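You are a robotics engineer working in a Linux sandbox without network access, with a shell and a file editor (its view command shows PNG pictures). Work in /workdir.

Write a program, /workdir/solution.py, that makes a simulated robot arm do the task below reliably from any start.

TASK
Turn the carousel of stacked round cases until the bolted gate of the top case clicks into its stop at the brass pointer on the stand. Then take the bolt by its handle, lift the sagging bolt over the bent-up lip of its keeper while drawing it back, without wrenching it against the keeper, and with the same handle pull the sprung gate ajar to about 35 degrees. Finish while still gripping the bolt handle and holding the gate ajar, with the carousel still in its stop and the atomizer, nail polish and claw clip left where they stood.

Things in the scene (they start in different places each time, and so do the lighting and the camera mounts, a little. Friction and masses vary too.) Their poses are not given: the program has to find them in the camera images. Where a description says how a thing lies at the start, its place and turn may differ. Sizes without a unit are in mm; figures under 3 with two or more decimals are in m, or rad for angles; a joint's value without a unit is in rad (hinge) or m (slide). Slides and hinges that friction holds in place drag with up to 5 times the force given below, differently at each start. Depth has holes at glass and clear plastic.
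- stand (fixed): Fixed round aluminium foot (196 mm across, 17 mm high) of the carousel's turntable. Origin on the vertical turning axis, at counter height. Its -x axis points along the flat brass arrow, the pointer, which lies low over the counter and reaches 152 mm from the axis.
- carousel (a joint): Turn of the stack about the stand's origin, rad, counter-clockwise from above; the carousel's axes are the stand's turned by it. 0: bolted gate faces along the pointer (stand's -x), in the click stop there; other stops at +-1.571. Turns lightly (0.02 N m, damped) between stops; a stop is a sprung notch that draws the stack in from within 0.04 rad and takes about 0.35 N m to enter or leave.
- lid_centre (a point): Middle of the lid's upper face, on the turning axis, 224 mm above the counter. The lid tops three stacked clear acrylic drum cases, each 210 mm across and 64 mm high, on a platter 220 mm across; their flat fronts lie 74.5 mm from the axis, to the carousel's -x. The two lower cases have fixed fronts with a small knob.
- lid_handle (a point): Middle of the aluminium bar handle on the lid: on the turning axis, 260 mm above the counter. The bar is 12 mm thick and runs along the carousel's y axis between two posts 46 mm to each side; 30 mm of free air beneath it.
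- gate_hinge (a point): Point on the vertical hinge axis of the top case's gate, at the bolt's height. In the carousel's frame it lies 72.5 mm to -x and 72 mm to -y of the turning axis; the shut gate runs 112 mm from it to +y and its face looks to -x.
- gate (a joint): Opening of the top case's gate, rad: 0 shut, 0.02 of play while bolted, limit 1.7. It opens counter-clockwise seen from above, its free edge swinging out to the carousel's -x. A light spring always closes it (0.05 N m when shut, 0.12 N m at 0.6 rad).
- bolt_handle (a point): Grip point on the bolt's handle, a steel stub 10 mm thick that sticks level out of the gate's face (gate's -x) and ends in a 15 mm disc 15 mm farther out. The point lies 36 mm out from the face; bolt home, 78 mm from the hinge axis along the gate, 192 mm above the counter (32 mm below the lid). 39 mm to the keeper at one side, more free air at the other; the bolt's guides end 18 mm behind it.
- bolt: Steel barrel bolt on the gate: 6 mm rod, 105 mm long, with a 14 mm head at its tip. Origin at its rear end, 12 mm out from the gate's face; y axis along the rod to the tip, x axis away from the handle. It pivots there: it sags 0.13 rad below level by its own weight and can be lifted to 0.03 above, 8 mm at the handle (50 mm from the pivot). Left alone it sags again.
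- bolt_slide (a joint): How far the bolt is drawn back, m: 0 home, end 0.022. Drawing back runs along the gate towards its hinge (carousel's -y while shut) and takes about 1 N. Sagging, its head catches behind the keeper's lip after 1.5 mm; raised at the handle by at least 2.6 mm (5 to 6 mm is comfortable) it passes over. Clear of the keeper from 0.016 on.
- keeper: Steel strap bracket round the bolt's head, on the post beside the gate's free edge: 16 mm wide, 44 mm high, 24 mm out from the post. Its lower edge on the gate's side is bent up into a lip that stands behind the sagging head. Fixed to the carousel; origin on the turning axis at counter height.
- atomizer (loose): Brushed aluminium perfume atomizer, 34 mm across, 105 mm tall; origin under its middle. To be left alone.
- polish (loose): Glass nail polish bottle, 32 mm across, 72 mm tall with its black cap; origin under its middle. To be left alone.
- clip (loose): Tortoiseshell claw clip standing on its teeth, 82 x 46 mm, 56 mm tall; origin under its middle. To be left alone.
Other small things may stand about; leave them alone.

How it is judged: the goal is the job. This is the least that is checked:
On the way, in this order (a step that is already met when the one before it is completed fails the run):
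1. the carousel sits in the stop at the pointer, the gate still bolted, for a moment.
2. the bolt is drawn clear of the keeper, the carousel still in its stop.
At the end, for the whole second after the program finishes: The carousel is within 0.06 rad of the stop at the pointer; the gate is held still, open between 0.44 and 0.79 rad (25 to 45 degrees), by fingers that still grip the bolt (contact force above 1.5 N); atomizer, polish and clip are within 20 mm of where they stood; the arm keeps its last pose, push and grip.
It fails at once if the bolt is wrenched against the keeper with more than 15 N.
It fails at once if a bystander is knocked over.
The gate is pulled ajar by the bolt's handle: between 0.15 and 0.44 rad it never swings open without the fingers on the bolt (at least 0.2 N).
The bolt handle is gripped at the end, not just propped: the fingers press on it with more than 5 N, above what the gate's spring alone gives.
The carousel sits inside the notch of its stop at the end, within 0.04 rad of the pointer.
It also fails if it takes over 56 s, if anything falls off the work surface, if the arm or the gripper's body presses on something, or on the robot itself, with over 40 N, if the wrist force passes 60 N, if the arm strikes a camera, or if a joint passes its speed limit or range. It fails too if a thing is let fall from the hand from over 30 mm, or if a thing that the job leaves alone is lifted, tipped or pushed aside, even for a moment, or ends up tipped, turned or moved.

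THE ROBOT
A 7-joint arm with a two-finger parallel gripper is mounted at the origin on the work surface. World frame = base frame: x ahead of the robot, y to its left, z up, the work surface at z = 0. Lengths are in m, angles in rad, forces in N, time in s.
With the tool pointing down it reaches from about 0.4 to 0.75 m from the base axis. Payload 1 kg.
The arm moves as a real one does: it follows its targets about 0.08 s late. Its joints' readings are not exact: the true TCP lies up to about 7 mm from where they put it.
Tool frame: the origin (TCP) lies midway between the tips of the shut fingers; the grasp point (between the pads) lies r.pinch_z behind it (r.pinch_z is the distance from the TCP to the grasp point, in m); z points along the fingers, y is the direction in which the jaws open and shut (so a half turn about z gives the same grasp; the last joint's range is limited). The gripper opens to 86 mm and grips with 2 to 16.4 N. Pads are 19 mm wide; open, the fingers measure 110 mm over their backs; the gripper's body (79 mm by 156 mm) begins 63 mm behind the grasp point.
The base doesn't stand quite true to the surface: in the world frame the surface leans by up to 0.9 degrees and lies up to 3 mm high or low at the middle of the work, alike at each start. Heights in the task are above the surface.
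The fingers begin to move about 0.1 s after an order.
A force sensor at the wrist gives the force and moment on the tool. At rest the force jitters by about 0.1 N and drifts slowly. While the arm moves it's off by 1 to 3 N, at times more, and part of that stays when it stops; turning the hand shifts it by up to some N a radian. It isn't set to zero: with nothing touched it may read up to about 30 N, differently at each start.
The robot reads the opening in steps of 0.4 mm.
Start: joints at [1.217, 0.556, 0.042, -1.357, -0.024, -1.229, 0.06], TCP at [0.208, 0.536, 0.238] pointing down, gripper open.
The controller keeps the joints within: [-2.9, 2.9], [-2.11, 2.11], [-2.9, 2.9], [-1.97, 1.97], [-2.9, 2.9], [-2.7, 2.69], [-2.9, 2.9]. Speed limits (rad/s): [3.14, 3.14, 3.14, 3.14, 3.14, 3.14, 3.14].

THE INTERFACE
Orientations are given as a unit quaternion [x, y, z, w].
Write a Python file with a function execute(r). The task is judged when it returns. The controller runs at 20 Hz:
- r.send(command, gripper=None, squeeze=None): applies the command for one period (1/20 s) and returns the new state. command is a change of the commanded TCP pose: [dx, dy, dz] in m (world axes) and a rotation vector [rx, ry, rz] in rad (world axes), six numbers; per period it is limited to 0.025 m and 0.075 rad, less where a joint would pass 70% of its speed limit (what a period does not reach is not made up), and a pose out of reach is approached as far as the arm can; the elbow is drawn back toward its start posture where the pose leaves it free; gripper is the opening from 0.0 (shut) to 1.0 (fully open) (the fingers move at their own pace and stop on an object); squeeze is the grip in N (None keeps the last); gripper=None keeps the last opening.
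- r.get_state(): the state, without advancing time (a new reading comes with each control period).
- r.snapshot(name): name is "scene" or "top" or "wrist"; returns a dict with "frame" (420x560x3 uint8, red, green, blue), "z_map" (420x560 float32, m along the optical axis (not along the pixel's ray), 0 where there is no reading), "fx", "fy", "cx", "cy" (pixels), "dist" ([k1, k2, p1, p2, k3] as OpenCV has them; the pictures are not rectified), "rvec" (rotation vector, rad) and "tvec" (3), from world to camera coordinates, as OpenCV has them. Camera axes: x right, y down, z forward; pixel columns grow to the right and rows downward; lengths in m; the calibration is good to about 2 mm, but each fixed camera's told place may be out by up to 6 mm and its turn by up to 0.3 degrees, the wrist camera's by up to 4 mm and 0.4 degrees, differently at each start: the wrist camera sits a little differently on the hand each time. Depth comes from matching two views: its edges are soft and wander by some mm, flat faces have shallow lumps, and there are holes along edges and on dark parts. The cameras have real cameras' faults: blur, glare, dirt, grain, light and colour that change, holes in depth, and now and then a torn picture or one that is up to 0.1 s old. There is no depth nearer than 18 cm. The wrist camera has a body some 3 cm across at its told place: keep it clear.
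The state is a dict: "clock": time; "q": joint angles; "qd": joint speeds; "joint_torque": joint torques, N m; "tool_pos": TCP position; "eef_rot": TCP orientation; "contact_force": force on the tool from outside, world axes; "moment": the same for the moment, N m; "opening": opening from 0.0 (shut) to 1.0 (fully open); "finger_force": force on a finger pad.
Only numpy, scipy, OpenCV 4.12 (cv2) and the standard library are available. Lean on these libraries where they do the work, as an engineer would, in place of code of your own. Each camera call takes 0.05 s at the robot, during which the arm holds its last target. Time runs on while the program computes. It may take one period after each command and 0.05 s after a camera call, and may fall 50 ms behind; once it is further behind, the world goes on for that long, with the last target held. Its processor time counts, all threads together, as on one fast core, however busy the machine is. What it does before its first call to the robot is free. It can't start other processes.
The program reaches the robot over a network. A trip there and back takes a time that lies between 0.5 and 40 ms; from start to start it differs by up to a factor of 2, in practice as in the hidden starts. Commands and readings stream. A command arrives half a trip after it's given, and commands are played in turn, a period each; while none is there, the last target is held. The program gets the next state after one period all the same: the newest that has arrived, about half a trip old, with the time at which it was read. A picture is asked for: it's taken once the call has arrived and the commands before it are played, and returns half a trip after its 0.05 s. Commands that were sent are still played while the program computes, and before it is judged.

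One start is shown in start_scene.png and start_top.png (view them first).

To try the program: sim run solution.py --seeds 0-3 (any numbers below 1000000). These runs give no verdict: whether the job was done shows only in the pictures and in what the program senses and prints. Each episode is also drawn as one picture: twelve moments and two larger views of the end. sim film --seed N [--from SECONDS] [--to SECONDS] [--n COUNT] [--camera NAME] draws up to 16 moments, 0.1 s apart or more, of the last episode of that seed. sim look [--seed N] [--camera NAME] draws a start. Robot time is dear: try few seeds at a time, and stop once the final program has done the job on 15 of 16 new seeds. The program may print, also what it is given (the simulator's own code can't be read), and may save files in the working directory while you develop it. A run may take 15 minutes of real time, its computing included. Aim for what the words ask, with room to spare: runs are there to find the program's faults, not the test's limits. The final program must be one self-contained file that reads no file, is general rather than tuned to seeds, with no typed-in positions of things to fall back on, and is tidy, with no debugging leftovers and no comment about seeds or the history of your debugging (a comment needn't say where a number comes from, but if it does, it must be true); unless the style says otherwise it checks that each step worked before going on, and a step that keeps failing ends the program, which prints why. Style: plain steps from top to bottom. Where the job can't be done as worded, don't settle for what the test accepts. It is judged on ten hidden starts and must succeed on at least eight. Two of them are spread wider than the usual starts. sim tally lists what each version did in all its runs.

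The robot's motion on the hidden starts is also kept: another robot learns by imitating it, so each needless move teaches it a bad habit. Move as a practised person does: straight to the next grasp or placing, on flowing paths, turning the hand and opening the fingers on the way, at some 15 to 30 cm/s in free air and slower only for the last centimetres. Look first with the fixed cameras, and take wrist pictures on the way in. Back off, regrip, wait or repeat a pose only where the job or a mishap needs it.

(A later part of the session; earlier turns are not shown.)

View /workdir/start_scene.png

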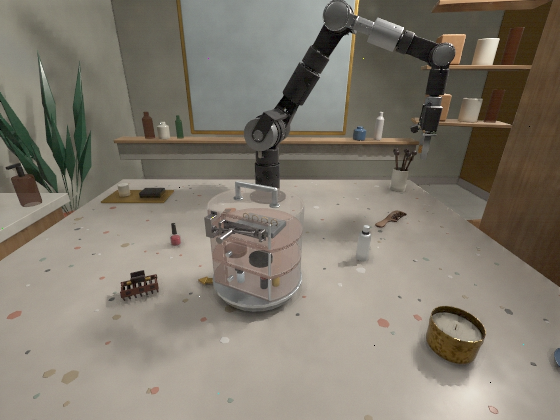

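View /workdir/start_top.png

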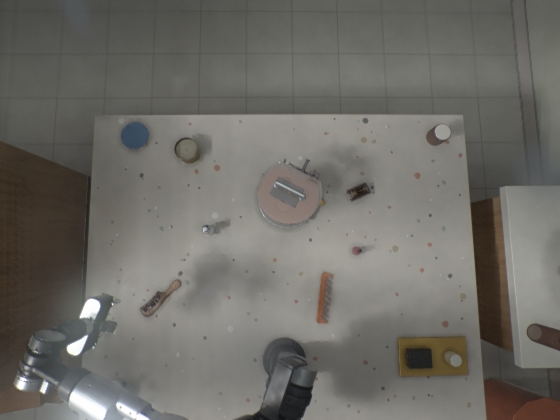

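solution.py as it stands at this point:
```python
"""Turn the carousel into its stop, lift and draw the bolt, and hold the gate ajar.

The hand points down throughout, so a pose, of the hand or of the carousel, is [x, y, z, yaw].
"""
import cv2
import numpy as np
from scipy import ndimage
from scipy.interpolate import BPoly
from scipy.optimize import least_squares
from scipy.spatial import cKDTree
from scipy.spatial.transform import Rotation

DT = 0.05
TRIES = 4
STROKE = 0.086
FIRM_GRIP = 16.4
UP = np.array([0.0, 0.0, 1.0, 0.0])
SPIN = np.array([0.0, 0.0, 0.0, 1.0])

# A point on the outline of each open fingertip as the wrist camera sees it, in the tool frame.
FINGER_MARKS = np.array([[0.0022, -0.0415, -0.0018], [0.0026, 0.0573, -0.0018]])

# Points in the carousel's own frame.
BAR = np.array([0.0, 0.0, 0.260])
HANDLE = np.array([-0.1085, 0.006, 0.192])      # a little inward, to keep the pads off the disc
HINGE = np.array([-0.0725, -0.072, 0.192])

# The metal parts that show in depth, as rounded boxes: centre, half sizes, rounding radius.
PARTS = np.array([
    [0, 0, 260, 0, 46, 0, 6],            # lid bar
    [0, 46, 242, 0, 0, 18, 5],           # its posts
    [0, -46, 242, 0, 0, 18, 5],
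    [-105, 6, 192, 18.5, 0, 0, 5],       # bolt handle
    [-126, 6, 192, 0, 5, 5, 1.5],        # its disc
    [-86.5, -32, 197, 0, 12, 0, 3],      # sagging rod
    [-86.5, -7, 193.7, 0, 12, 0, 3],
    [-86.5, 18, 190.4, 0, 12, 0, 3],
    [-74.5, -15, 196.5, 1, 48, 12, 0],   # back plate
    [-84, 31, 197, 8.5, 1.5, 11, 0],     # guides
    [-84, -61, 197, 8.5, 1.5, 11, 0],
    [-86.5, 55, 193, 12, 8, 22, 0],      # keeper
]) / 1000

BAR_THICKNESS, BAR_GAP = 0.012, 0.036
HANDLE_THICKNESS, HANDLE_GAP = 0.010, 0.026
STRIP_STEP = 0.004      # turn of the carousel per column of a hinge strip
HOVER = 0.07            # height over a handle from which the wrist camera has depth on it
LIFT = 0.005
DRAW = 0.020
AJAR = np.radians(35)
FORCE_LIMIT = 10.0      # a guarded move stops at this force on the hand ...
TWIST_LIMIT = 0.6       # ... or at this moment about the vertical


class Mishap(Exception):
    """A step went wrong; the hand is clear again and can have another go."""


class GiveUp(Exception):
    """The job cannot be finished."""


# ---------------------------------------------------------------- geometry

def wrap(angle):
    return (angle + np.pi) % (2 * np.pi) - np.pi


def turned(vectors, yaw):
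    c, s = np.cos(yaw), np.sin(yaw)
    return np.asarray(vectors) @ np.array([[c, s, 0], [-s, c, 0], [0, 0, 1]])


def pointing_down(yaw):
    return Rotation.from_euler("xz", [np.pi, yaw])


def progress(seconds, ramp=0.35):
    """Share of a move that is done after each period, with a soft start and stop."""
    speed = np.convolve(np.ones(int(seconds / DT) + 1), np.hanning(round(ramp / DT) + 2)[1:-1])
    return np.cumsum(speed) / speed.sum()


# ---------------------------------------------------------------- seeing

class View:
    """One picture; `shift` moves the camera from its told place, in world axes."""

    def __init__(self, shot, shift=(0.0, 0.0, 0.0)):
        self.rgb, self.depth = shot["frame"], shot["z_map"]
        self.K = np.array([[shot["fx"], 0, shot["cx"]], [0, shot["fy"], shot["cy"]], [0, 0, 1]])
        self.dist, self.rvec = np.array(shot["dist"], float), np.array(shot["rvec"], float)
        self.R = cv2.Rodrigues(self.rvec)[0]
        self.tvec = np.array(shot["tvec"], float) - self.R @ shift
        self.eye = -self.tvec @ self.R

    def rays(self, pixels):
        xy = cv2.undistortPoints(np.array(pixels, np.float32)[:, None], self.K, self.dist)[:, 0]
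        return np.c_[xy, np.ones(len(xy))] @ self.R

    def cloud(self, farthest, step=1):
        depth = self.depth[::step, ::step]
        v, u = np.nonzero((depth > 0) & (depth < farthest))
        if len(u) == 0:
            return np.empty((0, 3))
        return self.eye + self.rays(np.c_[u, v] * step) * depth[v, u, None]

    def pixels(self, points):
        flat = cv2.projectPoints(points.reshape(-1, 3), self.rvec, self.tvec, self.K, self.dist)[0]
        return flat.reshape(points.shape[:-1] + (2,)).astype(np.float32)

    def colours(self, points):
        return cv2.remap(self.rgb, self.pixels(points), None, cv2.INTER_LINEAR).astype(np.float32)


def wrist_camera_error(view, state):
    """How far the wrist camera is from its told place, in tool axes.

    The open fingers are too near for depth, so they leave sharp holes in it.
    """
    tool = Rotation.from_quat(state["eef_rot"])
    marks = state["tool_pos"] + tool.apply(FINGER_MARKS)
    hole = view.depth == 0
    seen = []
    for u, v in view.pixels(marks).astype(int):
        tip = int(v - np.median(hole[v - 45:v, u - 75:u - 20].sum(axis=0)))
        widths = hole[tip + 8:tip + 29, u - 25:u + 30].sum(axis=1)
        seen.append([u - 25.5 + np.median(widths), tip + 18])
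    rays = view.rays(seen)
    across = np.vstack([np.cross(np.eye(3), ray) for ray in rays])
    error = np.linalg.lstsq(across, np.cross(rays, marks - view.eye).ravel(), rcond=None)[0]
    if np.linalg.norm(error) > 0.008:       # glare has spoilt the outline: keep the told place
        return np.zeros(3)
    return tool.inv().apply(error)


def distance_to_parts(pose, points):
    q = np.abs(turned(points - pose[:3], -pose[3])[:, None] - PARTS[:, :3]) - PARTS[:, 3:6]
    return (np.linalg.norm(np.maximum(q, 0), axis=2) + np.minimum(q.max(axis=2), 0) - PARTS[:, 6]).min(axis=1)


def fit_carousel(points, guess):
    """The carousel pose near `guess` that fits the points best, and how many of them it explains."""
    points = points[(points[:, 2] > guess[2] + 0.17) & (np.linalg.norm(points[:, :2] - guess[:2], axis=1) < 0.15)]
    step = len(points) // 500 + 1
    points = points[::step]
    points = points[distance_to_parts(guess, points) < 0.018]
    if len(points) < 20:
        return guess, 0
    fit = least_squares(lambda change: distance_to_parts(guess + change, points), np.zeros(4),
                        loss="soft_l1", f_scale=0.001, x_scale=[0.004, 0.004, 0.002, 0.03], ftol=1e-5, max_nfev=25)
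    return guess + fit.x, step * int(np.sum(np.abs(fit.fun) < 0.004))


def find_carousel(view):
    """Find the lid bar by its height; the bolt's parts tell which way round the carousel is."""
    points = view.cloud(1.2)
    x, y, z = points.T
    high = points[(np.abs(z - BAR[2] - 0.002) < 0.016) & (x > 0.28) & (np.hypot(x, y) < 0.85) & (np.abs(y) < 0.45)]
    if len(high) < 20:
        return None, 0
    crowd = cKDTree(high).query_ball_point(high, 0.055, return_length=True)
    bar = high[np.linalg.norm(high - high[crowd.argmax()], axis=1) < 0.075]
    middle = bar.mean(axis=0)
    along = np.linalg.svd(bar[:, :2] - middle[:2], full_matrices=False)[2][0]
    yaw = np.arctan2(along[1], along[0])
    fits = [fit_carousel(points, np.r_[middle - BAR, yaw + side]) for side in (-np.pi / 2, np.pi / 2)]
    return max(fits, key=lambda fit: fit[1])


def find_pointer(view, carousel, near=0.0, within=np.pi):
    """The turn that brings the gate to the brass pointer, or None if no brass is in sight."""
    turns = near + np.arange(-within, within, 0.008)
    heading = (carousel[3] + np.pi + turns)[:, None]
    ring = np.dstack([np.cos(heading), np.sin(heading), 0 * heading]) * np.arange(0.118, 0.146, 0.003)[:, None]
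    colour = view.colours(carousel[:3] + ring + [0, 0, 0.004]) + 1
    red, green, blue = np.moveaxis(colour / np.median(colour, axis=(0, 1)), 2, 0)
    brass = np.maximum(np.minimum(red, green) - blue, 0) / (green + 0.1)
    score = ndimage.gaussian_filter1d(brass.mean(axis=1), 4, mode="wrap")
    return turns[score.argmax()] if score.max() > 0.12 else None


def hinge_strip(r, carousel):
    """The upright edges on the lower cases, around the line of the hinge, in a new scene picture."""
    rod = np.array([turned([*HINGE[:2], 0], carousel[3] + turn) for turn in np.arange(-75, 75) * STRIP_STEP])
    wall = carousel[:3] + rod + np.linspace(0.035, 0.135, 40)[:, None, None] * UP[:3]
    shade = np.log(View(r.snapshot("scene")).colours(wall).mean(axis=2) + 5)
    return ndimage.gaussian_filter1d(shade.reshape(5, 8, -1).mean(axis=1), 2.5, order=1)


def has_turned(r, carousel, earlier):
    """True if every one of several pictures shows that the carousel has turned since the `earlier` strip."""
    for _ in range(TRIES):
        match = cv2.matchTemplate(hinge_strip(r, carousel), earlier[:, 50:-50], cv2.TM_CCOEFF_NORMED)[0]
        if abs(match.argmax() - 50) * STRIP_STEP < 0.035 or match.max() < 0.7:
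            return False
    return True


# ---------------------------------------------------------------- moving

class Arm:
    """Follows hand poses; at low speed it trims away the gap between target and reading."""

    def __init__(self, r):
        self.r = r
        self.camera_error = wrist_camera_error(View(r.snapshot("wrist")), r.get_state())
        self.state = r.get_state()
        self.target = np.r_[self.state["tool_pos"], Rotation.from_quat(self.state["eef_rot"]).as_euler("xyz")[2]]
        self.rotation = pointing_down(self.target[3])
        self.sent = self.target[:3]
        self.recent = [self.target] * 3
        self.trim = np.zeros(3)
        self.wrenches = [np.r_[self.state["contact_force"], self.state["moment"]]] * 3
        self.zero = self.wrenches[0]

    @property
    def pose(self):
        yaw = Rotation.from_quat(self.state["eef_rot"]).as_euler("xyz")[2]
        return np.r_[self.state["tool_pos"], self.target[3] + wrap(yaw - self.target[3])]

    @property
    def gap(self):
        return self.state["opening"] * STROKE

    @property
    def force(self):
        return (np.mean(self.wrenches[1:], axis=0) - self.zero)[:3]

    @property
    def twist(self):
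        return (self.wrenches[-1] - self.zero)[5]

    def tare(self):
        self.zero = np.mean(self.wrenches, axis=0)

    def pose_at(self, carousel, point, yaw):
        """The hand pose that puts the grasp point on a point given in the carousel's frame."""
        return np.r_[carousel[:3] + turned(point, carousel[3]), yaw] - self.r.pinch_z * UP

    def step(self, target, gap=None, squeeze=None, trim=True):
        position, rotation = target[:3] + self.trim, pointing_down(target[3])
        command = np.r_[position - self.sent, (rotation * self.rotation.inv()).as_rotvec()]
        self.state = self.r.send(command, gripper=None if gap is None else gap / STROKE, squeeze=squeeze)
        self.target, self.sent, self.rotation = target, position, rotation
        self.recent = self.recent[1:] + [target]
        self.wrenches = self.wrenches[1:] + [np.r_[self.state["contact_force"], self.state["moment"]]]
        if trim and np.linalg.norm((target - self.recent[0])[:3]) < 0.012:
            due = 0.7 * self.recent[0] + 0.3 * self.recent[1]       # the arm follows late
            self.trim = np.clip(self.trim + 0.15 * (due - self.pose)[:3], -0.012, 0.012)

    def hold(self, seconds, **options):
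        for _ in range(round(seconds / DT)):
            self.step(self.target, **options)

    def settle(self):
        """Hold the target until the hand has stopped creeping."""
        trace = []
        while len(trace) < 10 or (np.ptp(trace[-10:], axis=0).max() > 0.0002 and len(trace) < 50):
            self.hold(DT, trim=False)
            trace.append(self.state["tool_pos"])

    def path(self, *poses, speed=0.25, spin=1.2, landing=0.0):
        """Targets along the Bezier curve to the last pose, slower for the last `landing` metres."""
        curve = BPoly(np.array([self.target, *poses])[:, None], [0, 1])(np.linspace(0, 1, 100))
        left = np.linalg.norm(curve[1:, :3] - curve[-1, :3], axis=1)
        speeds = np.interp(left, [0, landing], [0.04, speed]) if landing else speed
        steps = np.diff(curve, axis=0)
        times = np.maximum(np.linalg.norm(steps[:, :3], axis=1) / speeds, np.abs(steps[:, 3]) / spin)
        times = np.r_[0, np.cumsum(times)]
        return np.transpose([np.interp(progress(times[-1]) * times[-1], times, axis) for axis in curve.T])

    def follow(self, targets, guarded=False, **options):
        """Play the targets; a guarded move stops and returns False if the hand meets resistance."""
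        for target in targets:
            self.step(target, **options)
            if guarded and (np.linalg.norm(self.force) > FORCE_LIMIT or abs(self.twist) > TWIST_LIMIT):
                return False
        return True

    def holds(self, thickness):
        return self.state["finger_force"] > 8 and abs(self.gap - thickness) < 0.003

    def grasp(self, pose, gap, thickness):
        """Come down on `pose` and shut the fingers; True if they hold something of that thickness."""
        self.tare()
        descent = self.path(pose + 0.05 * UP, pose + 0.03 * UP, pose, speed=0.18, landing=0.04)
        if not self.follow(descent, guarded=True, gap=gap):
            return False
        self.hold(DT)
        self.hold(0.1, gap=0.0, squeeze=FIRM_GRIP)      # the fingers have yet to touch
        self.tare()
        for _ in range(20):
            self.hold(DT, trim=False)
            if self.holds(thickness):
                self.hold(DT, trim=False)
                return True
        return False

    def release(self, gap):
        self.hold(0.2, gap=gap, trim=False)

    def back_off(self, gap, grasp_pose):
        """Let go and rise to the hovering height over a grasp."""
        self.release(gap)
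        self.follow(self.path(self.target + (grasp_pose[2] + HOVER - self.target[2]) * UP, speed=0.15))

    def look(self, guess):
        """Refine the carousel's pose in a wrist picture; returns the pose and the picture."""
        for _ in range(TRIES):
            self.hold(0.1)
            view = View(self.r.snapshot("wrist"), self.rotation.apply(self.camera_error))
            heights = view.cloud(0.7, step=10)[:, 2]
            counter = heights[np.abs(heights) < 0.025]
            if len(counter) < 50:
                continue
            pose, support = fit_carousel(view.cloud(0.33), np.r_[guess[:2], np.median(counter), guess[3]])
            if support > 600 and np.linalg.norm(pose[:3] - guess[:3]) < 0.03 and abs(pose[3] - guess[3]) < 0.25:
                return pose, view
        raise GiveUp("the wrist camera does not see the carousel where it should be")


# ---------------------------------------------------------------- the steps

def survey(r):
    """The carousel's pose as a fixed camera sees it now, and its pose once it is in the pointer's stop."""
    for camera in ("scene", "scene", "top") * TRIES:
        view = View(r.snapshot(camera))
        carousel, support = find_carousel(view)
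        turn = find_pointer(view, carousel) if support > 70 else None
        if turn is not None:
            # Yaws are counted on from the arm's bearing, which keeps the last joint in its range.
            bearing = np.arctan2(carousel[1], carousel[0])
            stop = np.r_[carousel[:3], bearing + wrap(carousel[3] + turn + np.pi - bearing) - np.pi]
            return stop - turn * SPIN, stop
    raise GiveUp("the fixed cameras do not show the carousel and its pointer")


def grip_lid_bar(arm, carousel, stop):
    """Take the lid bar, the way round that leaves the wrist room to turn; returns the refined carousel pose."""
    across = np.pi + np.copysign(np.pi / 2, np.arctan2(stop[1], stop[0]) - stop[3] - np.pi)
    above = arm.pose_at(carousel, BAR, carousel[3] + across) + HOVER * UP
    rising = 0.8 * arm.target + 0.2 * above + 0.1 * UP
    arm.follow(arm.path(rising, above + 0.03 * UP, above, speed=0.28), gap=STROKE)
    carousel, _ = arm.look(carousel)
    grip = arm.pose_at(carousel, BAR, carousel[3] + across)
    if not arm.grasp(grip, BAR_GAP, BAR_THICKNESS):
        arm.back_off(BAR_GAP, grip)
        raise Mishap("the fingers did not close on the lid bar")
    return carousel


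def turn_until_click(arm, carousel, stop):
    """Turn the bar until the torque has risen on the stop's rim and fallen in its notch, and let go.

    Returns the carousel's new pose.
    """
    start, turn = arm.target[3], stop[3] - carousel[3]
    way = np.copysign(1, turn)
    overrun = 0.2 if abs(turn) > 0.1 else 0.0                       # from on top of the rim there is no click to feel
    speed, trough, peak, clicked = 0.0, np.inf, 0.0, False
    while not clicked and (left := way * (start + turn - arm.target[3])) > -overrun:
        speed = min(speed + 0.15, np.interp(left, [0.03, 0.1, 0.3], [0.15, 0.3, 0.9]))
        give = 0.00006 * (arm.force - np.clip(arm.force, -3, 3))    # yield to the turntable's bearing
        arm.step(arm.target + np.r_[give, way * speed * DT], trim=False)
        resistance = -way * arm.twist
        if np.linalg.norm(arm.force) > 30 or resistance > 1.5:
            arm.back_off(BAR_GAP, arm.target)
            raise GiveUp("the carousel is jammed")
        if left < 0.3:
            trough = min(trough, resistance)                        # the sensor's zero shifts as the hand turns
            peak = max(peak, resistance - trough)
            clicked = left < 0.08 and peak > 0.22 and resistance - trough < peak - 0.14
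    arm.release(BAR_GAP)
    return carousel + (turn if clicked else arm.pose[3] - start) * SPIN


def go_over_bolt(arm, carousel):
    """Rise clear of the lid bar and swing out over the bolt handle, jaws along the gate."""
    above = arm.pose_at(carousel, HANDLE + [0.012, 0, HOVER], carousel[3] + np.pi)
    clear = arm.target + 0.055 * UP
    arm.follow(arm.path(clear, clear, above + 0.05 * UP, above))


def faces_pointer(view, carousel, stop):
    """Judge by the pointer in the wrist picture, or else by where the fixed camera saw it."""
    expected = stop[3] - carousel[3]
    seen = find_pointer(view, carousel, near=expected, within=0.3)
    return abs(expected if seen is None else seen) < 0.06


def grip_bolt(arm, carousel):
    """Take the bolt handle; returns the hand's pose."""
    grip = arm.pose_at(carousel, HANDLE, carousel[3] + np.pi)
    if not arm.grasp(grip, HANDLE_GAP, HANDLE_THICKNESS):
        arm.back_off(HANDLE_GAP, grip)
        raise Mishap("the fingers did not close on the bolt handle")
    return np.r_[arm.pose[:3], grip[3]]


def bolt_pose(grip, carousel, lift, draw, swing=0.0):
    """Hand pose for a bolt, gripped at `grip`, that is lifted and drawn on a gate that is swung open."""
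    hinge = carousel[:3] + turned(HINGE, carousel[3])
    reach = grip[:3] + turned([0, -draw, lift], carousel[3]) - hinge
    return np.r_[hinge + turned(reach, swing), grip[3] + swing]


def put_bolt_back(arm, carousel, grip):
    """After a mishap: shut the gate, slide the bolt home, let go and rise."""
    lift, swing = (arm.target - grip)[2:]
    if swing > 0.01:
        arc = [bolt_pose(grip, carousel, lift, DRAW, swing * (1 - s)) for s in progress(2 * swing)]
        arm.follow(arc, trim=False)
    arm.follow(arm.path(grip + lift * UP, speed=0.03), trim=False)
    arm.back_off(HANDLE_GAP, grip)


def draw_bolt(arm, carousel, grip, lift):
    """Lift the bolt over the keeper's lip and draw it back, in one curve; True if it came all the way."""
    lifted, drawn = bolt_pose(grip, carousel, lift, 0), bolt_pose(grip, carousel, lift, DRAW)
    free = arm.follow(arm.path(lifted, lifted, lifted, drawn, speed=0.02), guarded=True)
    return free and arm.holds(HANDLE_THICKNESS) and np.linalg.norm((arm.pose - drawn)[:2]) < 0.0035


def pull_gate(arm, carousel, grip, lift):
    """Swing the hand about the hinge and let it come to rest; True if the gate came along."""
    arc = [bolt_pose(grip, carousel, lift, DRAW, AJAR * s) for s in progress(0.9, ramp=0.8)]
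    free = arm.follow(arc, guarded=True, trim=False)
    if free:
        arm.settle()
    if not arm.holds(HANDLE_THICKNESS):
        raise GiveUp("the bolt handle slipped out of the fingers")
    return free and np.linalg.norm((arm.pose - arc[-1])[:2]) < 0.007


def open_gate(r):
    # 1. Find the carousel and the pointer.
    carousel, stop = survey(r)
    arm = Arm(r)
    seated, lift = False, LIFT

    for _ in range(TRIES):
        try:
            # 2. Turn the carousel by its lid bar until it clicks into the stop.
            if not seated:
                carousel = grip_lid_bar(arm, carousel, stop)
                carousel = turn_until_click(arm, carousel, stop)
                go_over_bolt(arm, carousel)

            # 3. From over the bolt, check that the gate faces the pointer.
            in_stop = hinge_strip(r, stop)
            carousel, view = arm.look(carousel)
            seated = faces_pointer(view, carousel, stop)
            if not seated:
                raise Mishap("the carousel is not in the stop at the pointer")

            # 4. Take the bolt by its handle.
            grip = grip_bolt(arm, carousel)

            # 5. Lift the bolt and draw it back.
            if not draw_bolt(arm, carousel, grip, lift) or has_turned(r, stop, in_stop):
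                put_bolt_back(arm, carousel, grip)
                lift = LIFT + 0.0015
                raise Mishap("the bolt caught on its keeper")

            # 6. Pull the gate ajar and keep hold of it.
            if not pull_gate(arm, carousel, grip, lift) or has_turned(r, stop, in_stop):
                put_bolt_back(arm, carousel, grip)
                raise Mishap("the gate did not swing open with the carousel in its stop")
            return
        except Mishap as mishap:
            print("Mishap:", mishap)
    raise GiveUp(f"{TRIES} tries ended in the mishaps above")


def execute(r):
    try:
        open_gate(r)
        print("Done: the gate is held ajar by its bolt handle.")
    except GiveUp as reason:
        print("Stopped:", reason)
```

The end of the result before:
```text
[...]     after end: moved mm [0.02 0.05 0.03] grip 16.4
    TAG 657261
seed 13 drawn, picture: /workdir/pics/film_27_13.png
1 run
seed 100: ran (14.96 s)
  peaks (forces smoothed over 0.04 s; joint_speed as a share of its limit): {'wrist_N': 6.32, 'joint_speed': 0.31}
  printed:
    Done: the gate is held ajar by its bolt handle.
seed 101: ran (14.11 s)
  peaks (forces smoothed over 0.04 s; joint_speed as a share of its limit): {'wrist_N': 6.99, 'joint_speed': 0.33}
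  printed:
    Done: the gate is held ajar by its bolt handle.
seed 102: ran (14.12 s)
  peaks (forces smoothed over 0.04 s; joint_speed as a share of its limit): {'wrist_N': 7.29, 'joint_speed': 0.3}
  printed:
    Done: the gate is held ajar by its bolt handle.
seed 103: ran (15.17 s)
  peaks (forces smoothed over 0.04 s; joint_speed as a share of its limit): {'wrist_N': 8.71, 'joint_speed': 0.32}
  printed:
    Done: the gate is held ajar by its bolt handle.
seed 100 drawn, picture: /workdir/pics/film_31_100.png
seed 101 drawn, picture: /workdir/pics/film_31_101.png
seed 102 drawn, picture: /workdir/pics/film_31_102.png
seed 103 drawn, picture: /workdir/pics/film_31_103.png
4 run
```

```bash
cd /workdir; sed -i 's/lift = LIFT + 0.0015/lift = LIFT + 0.0007/' work.py; grep -v '#DBG' work.py > solution.py; sed -n '40,65p;195,460p' solution.py
```

View /workdir/pics/film_31_103.png

```text
    [-84, -61, 197, 8.5, 1.5, 11, 0],
    [-86.5, 55, 193, 12, 8, 22, 0],      # keeper
]) / 1000

BAR_THICKNESS, BAR_GAP = 0.012, 0.036
HANDLE_THICKNESS, HANDLE_GAP = 0.010, 0.026
STRIP_STEP = 0.004      # turn of the carousel per column of a hinge strip
HOVER = 0.07            # height over a handle from which the wrist camera has depth on it
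LIFT = 0.005
DRAW = 0.020
AJAR = np.radians(35)
FORCE_LIMIT = 10.0      # a guarded move stops at this force on the hand ...
TWIST_LIMIT = 0.6       # ... or at this moment about the vertical


class Mishap(Exception):
    """A step went wrong; the hand is clear again and can have another go."""


class GiveUp(Exception):
    """The job cannot be finished."""


# ---------------------------------------------------------------- geometry

def wrap(angle):
        if abs(match.argmax() - 50) * STRIP_STEP < 0.035 or match.max() < 0.7:
            return False
    return True


# ---------------------------------------------------------------- moving

class Arm:
    """Follows hand poses; at low speed it trims away the gap between target and reading."""

    def __init__(self, r):
        self.r = r
        self.camera_error = wrist_camera_error(View(r.snapshot("wrist")), r.get_state())
        self.state = r.get_state()
        self.target = np.r_[self.state["tool_pos"], Rotation.from_quat(self.state["eef_rot"]).as_euler("xyz")[2]]
        self.rotation = pointing_down(self.target[3])
        self.sent = self.target[:3]
        self.recent = [self.target] * 3
        self.trim = np.zeros(3)
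        self.wrenches = [np.r_[self.state["contact_force"], self.state["moment"]]] * 3
        self.zero = self.wrenches[0]

    @property
    def pose(self):
        yaw = Rotation.from_quat(self.state["eef_rot"]).as_euler("xyz")[2]
        return np.r_[self.state["tool_pos"], self.target[3] + wrap(yaw - self.target[3])]

    @property
    def gap(self):
        return self.state["opening"] * STROKE

    @property
    def force(self):
        return (np.mean(self.wrenches[1:], axis=0) - self.zero)[:3]

    @property
    def twist(self):
        return (self.wrenches[-1] - self.zero)[5]

    def tare(self):
        self.zero = np.mean(self.wrenches, axis=0)

    def pose_at(self, carousel, point, yaw):
        """The hand pose that puts the grasp point on a point given in the carousel's frame."""
        return np.r_[carousel[:3] + turned(point, carousel[3]), yaw] - self.r.pinch_z * UP

    def step(self, target, gap=None, squeeze=None, trim=True):
        position, rotation = target[:3] + self.trim, pointing_down(target[3])
        command = np.r_[position - self.sent, (rotation * self.rotation.inv()).as_rotvec()]
        self.state = self.r.send(command, gripper=None if gap is None else gap / STROKE, squeeze=squeeze)
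        self.target, self.sent, self.rotation = target, position, rotation
        self.recent = self.recent[1:] + [target]
        self.wrenches = self.wrenches[1:] + [np.r_[self.state["contact_force"], self.state["moment"]]]
        if trim and np.linalg.norm((target - self.recent[0])[:3]) < 0.012:
            due = 0.7 * self.recent[0] + 0.3 * self.recent[1]       # the arm follows late
            self.trim = np.clip(self.trim + 0.15 * (due - self.pose)[:3], -0.012, 0.012)

    def hold(self, seconds, **options):
        for _ in range(round(seconds / DT)):
            self.step(self.target, **options)

    def settle(self):
        """Hold the target until the hand has stopped creeping."""
        trace = []
        while len(trace) < 10 or (np.ptp(trace[-10:], axis=0).max() > 0.0002 and len(trace) < 50):
            self.hold(DT, trim=False)
            trace.append(self.state["tool_pos"])

    def path(self, *poses, speed=0.25, spin=1.2, landing=0.0):
        """Targets along the Bezier curve to the last pose, slower for the last `landing` metres."""
        curve = BPoly(np.array([self.target, *poses])[:, None], [0, 1])(np.linspace(0, 1, 100))
        left = np.linalg.norm(curve[1:, :3] - curve[-1, :3], axis=1)
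        speeds = np.interp(left, [0, landing], [0.04, speed]) if landing else speed
        steps = np.diff(curve, axis=0)
        times = np.maximum(np.linalg.norm(steps[:, :3], axis=1) / speeds, np.abs(steps[:, 3]) / spin)
        times = np.r_[0, np.cumsum(times)]
        return np.transpose([np.interp(progress(times[-1]) * times[-1], times, axis) for axis in curve.T])

    def follow(self, targets, guarded=False, **options):
        """Play the targets; a guarded move stops and returns False if the hand meets resistance."""
        for target in targets:
            self.step(target, **options)
            if guarded and (np.linalg.norm(self.force) > FORCE_LIMIT or abs(self.twist) > TWIST_LIMIT):
                return False
        return True

    def holds(self, thickness):
        return self.state["finger_force"] > 8 and abs(self.gap - thickness) < 0.003

    def grasp(self, pose, gap, thickness):
        """Come down on `pose` and shut the fingers; True if they hold something of that thickness."""
        self.tare()
        descent = self.path(pose + 0.05 * UP, pose + 0.03 * UP, pose, speed=0.18, landing=0.04)
        if not self.follow(descent, guarded=True, gap=gap):
            return False
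        self.hold(DT)
        self.hold(0.1, gap=0.0, squeeze=FIRM_GRIP)      # the fingers have yet to touch
        self.tare()
        for _ in range(20):
            self.hold(DT, trim=False)
            if self.holds(thickness):
                self.hold(DT, trim=False)
                return True
        return False

    def release(self, gap):
        self.hold(0.2, gap=gap, trim=False)

    def back_off(self, gap, grasp_pose):
        """Let go and rise to the hovering height over a grasp."""
        self.release(gap)
        self.follow(self.path(self.target + (grasp_pose[2] + HOVER - self.target[2]) * UP, speed=0.15))

    def look(self, guess):
        """Refine the carousel's pose in a wrist picture; returns the pose and the picture."""
        for _ in range(TRIES):
            self.hold(0.1)
            view = View(self.r.snapshot("wrist"), self.rotation.apply(self.camera_error))
            heights = view.cloud(0.7, step=10)[:, 2]
            counter = heights[np.abs(heights) < 0.025]
            if len(counter) < 50:
                continue
            pose, support = fit_carousel(view.cloud(0.33), np.r_[guess[:2], np.median(counter), guess[3]])
            if support > 600 and np.linalg.norm(pose[:3] - guess[:3]) < 0.03 and abs(pose[3] - guess[3]) < 0.25:
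                return pose, view
        raise GiveUp("the wrist camera does not see the carousel where it should be")


# ---------------------------------------------------------------- the steps

def survey(r):
    """The carousel's pose as a fixed camera sees it now, and its pose once it is in the pointer's stop."""
    for camera in ("scene", "scene", "top") * TRIES:
        view = View(r.snapshot(camera))
        carousel, support = find_carousel(view)
        turn = find_pointer(view, carousel) if support > 70 else None
        if turn is not None:
            # Yaws are counted on from the arm's bearing, which keeps the last joint in its range.
            bearing = np.arctan2(carousel[1], carousel[0])
            stop = np.r_[carousel[:3], bearing + wrap(carousel[3] + turn + np.pi - bearing) - np.pi]
            return stop - turn * SPIN, stop
    raise GiveUp("the fixed cameras do not show the carousel and its pointer")


def grip_lid_bar(arm, carousel, stop):
    """Take the lid bar, the way round that leaves the wrist room to turn; returns the refined carousel pose."""
    across = np.pi + np.copysign(np.pi / 2, np.arctan2(stop[1], stop[0]) - stop[3] - np.pi)
    above = arm.pose_at(carousel, BAR, carousel[3] + across) + HOVER * UP
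    rising = 0.8 * arm.target + 0.2 * above + 0.1 * UP
    arm.follow(arm.path(rising, above + 0.03 * UP, above, speed=0.28), gap=STROKE)
    carousel, _ = arm.look(carousel)
    grip = arm.pose_at(carousel, BAR, carousel[3] + across)
    if not arm.grasp(grip, BAR_GAP, BAR_THICKNESS):
        arm.back_off(BAR_GAP, grip)
        raise Mishap("the fingers did not close on the lid bar")
    return carousel


def turn_until_click(arm, carousel, stop):
    """Turn the bar until the torque has risen on the stop's rim and fallen in its notch, and let go.

    Returns the carousel's new pose.
    """
    start, turn = arm.target[3], stop[3] - carousel[3]
    way = np.copysign(1, turn)
    overrun = 0.2 if abs(turn) > 0.1 else 0.0                       # from on top of the rim there is no click to feel
    speed, trough, peak, clicked = 0.0, np.inf, 0.0, False
    while not clicked and (left := way * (start + turn - arm.target[3])) > -overrun:
        speed = min(speed + 0.15, np.interp(left, [0.03, 0.1, 0.3], [0.15, 0.3, 0.9]))
        give = 0.00006 * (arm.force - np.clip(arm.force, -3, 3))    # yield to the turntable's bearing
        arm.step(arm.target + np.r_[give, way * speed * DT], trim=False)
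        resistance = -way * arm.twist
        if np.linalg.norm(arm.force) > 30 or resistance > 1.5:
            arm.back_off(BAR_GAP, arm.target)
            raise GiveUp("the carousel is jammed")
        if left < 0.3:
            trough = min(trough, resistance)                        # the sensor's zero shifts as the hand turns
            peak = max(peak, resistance - trough)
            clicked = left < 0.08 and peak > 0.22 and resistance - trough < peak - 0.14
    arm.release(BAR_GAP)
    return carousel + (turn if clicked else arm.pose[3] - start) * SPIN


def go_over_bolt(arm, carousel):
    """Rise clear of the lid bar and swing out over the bolt handle, jaws along the gate."""
    above = arm.pose_at(carousel, HANDLE + [0.012, 0, HOVER], carousel[3] + np.pi)
    clear = arm.target + 0.055 * UP
    arm.follow(arm.path(clear, clear, above + 0.05 * UP, above))


def faces_pointer(view, carousel, stop):
    """Judge by the pointer in the wrist picture, or else by where the fixed camera saw it."""
    expected = stop[3] - carousel[3]
    seen = find_pointer(view, carousel, near=expected, within=0.3)
    return abs(expected if seen is None else seen) < 0.06


def grip_bolt(arm, carousel):
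    """Take the bolt handle; returns the hand's pose."""
    grip = arm.pose_at(carousel, HANDLE, carousel[3] + np.pi)
    if not arm.grasp(grip, HANDLE_GAP, HANDLE_THICKNESS):
        arm.back_off(HANDLE_GAP, grip)
        raise Mishap("the fingers did not close on the bolt handle")
    return np.r_[arm.pose[:3], grip[3]]


def bolt_pose(grip, carousel, lift, draw, swing=0.0):
    """Hand pose for a bolt, gripped at `grip`, that is lifted and drawn on a gate that is swung open."""
    hinge = carousel[:3] + turned(HINGE, carousel[3])
    reach = grip[:3] + turned([0, -draw, lift], carousel[3]) - hinge
    return np.r_[hinge + turned(reach, swing), grip[3] + swing]


def put_bolt_back(arm, carousel, grip):
    """After a mishap: shut the gate, slide the bolt home, let go and rise."""
    lift, swing = (arm.target - grip)[2:]
    if swing > 0.01:
        arc = [bolt_pose(grip, carousel, lift, DRAW, swing * (1 - s)) for s in progress(2 * swing)]
        arm.follow(arc, trim=False)
    arm.follow(arm.path(grip + lift * UP, speed=0.03), trim=False)
    arm.back_off(HANDLE_GAP, grip)


def draw_bolt(arm, carousel, grip, lift):
    """Lift the bolt over the keeper's lip and draw it back, in one curve; True if it came all the way."""
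    lifted, drawn = bolt_pose(grip, carousel, lift, 0), bolt_pose(grip, carousel, lift, DRAW)
    free = arm.follow(arm.path(lifted, lifted, lifted, drawn, speed=0.02), guarded=True)
    return free and arm.holds(HANDLE_THICKNESS) and np.linalg.norm((arm.pose - drawn)[:2]) < 0.0035


def pull_gate(arm, carousel, grip, lift):
    """Swing the hand about the hinge and let it come to rest; True if the gate came along."""
    arc = [bolt_pose(grip, carousel, lift, DRAW, AJAR * s) for s in progress(0.9, ramp=0.8)]
    free = arm.follow(arc, guarded=True, trim=False)
    if free:
        arm.settle()
    if not arm.holds(HANDLE_THICKNESS):
        raise GiveUp("the bolt handle slipped out of the fingers")
    return free and np.linalg.norm((arm.pose - arc[-1])[:2]) < 0.007


def open_gate(r):
    # 1. Find the carousel and the pointer.
    carousel, stop = survey(r)
    arm = Arm(r)
    seated, lift = False, LIFT

    for _ in range(TRIES):
        try:
            # 2. Turn the carousel by its lid bar until it clicks into the stop.
            if not seated:
                carousel = grip_lid_bar(arm, carousel, stop)
                carousel = turn_until_click(arm, carousel, stop)
                go_over_bolt(arm, carousel)

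            # 3. From over the bolt, check that the gate faces the pointer.
            in_stop = hinge_strip(r, stop)
            carousel, view = arm.look(carousel)
            seated = faces_pointer(view, carousel, stop)
            if not seated:
                raise Mishap("the carousel is not in the stop at the pointer")

            # 4. Take the bolt by its handle.
            grip = grip_bolt(arm, carousel)

            # 5. Lift the bolt and draw it back.
```

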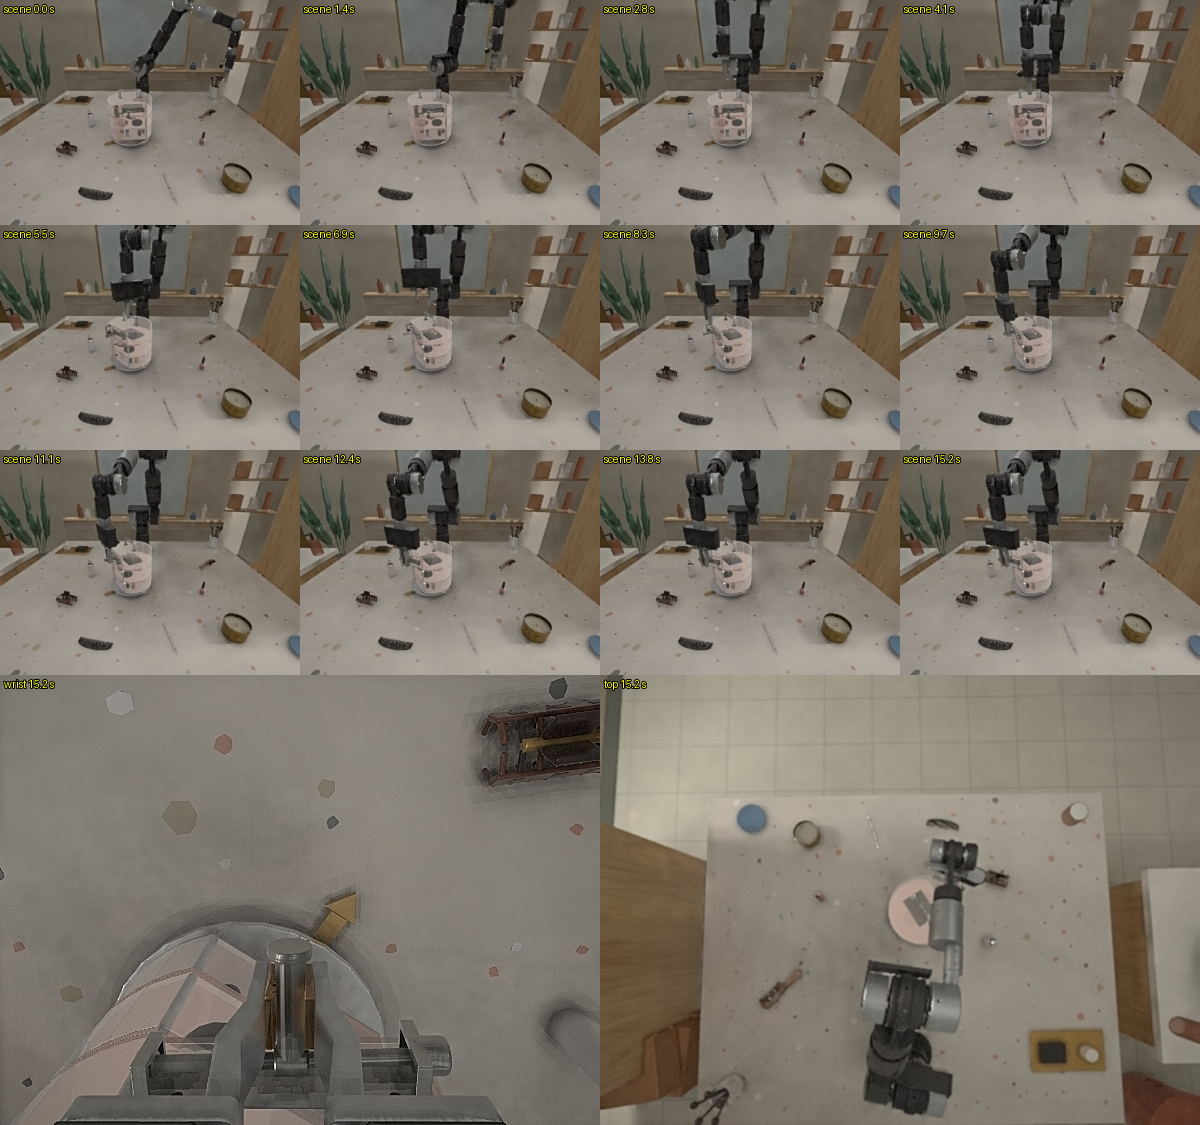

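```bash
cd /workdir; sim run solution.py --seeds 200-207 | grep -v drawn
```

```text
seed 200: ran (14.67 s)
  peaks (forces smoothed over 0.04 s; joint_speed as a share of its limit): {'wrist_N': 7.52, 'joint_speed': 0.33}
  printed:
    Done: the gate is held ajar by its bolt handle.
seed 201: ran (14.87 s)
  peaks (forces smoothed over 0.04 s; joint_speed as a share of its limit): {'wrist_N': 5.11, 'joint_speed': 0.34}
  printed:
    Done: the gate is held ajar by its bolt handle.
seed 202: ran (14.87 s)
  peaks (forces smoothed over 0.04 s; joint_speed as a share of its limit): {'wrist_N': 6.08, 'joint_speed': 0.32}
  printed:
    Done: the gate is held ajar by its bolt handle.
seed 203: ran (14.47 s, 0.05 s of it while the program computed)
  peaks (forces smoothed over 0.04 s; joint_speed as a share of its limit): {'wrist_N': 5.94, 'joint_speed': 0.3}
  printed:
    Done: the gate is held ajar by its bolt handle.
seed 204: ran (14.37 s)
  peaks (forces smoothed over 0.04 s; joint_speed as a share of its limit): {'wrist_N': 4.88, 'joint_speed': 0.33}
  printed:
    Done: the gate is held ajar by its bolt handle.
seed 205: ran (14.87 s)
  peaks (forces smoothed over 0.04 s; joint_speed as a share of its limit): {'wrist_N': 6.46, 'joint_speed': 0.33}
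  printed:
    Done: the gate is held ajar by its bolt handle.
seed 206: ran (14.82 s)
  peaks (forces smoothed over 0.04 s; joint_speed as a share of its limit): {'wrist_N': 6.57, 'joint_speed': 0.32}
  printed:
    Done: the gate is held ajar by its bolt handle.
seed 207: ran (14.93 s)
  peaks (forces smoothed over 0.04 s; joint_speed as a share of its limit): {'wrist_N': 5.82, 'joint_speed': 0.32}
  printed:
    Done: the gate is held ajar by its bolt handle.
8 run
```

```bash
cd /workdir; sim run solution.py --seeds 208-215 | grep -v drawn; python3 - <<'E'
import cv2,glob,numpy as np
A=[];B=[]
for n in range(200,216):
    im=cv2.imread(sorted(glob.glob(f"pics/film_*_{n}.png"))[-1])
    a=cv2.resize(im[825:1125,50:550],(450,270));cv2.putText(a,str(n),(5,20),0,.6,(0,0,255),2);A.append(a)
    B.append(cv2.resize(np.hstack([im[:225,:300],im[450:675,900:]]),(450,169),interpolation=cv2.INTER_AREA))
C=[np.vstack(x) for x in zip(A,B)]
cv2.imwrite("t.png",np.vstack([np.hstack(C[k:k+4]) for k in range(0,16,4)]))
E
sim tally; grep -n -i "dbg\|seed\|print" solution.py
```

View /workdir/t.png

```text
seed 208: ran (15.07 s, 0.06 s of it while the program computed)
  peaks (forces smoothed over 0.04 s; joint_speed as a share of its limit): {'wrist_N': 6.34, 'joint_speed': 0.32}
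  printed:
    Done: the gate is held ajar by its bolt handle.
seed 209: ran (14.75 s)
  peaks (forces smoothed over 0.04 s; joint_speed as a share of its limit): {'wrist_N': 5.17, 'joint_speed': 0.32}
  printed:
    Done: the gate is held ajar by its bolt handle.
seed 210: ran (14.32 s)
  peaks (forces smoothed over 0.04 s; joint_speed as a share of its limit): {'wrist_N': 11.3, 'joint_speed': 0.31}
  printed:
    Done: the gate is held ajar by its bolt handle.
seed 211: ran (14.77 s)
  peaks (forces smoothed over 0.04 s; joint_speed as a share of its limit): {'wrist_N': 5.9, 'joint_speed': 0.34}
  printed:
    Done: the gate is held ajar by its bolt handle.
seed 212: ran (15.02 s)
  peaks (forces smoothed over 0.04 s; joint_speed as a share of its limit): {'wrist_N': 7.19, 'joint_speed': 0.32}
  printed:
    Done: the gate is held ajar by its bolt handle.
seed 213: ran (14.75 s)
  peaks (forces smoothed over 0.04 s; joint_speed as a share of its limit): {'wrist_N': 7.77, 'joint_speed': 0.32}
  printed:
    Done: the gate is held ajar by its bolt handle.
seed 214: ran (14.37 s)
  peaks (forces smoothed over 0.04 s; joint_speed as a share of its limit): {'wrist_N': 5.04, 'joint_speed': 0.32}
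  printed:
    Done: the gate is held ajar by its bolt handle.
seed 215: ran (14.9 s)
  peaks (forces smoothed over 0.04 s; joint_speed as a share of its limit): {'wrist_N': 8.23, 'joint_speed': 0.31}
  printed:
    Done: the gate is held ajar by its bolt handle.
8 run
version 1, grab.py: 8 runs, on seeds 0-7; peak wrist force 1 N, highest fall 0 mm, largest shift of a thing to be left alone 0 mm
version 2, dev.py: 2 runs, on seeds 0-1; peak wrist force 14 N, highest fall 0 mm, largest shift of a thing to be left alone 0 mm
version 3, dev.py: 2 runs, on seeds 1-2; peak wrist force 7 N, highest fall 0 mm, largest shift of a thing to be left alone 0 mm
version 4, dev.py: 4 runs, on seeds 3-6; peak wrist force 9 N, highest fall 0 mm, largest shift of a thing to be left alone 0 mm
version 5, dev.py: 4 runs, on seeds 7-10; peak wrist force 9 N, highest fall 0 mm, largest shift of a thing to be left alone 0 mm
version 6, dev.py: 4 runs, on seeds 7,10-12; peak wrist force 8 N, highest fall 0 mm, largest shift of a thing to be left alone 0 mm
version 7, dev.py: 1 runs, on seeds 13; peak wrist force 22 N, highest fall 0 mm, largest shift of a thing to be left alone 0 mm
version 8, dev.py: 1 runs, on seeds 13; peak wrist force 16 N, highest fall 0 mm, largest shift of a thing to be left alone 0 mm
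version 9, dev.py: 1 runs, on seeds 13; peak wrist force 16 N, highest fall 0 mm, largest shift of a thing to be left alone 0 mm
version 10, solution.py: 4 runs, on seeds 100-103; peak wrist force 9 N, highest fall 0 mm, largest shift of a thing to be left alone 0 mm
version 11, solution.py as it stands: 16 runs, on seeds 200-215; peak wrist force 11 N, highest fall 0 mm, largest shift of a thing to be left alone 0 mm
472:            print("Mishap:", mishap)
479:        print("Done: the gate is held ajar by its bolt handle.")
481:        print("Stopped:", reason)
```

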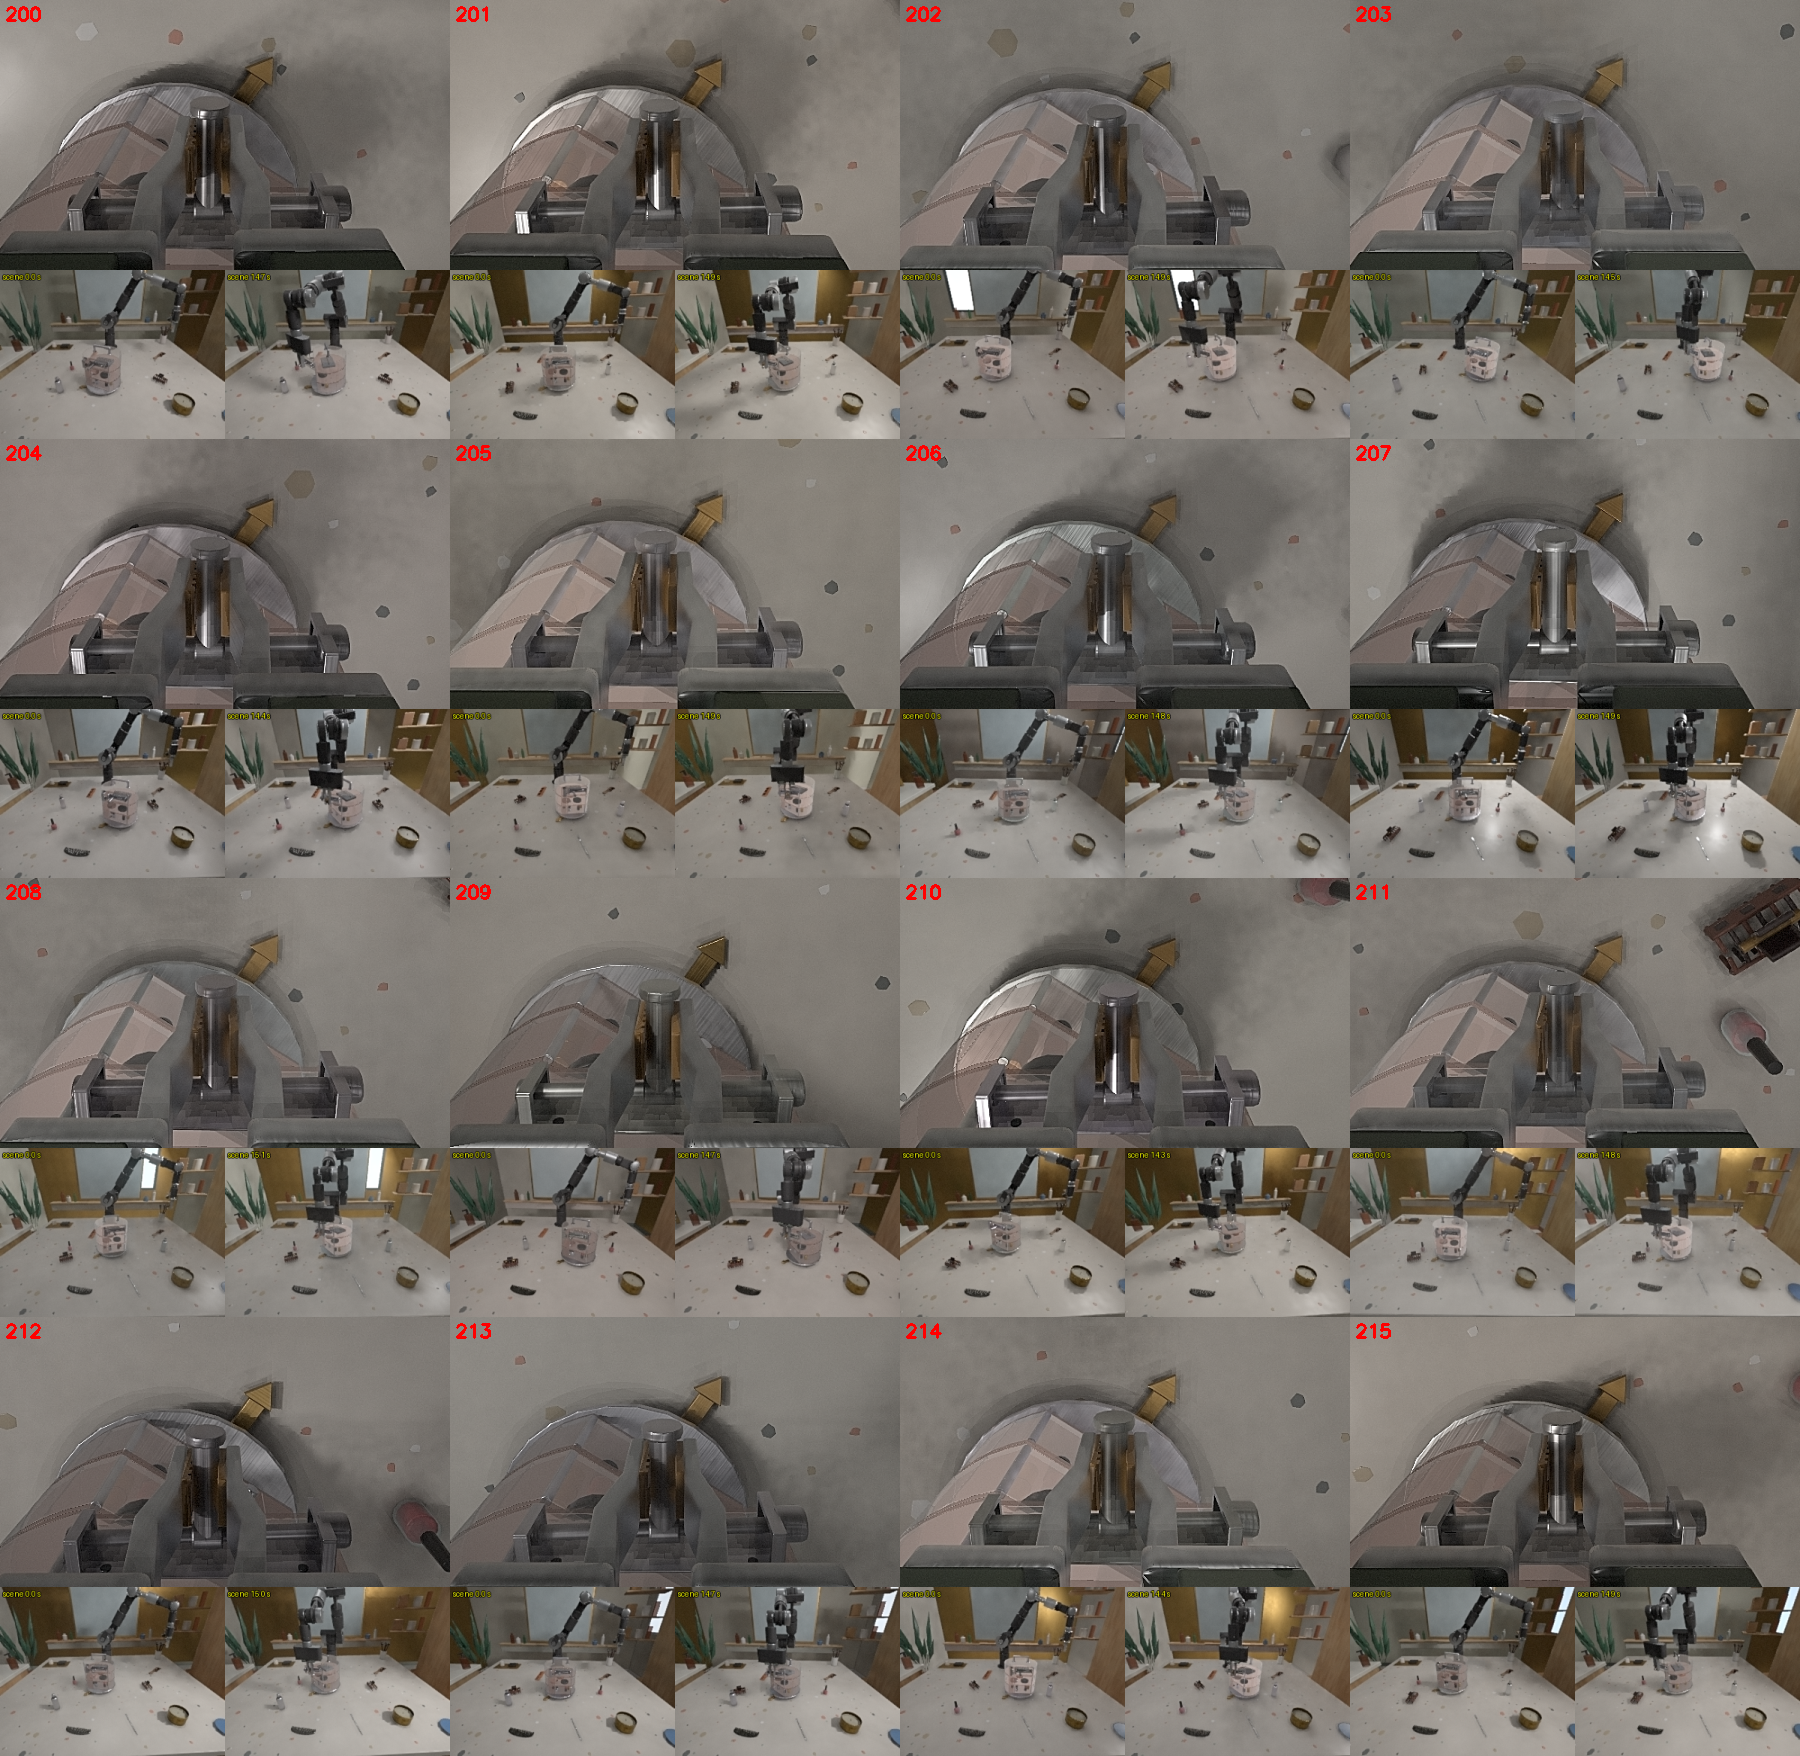

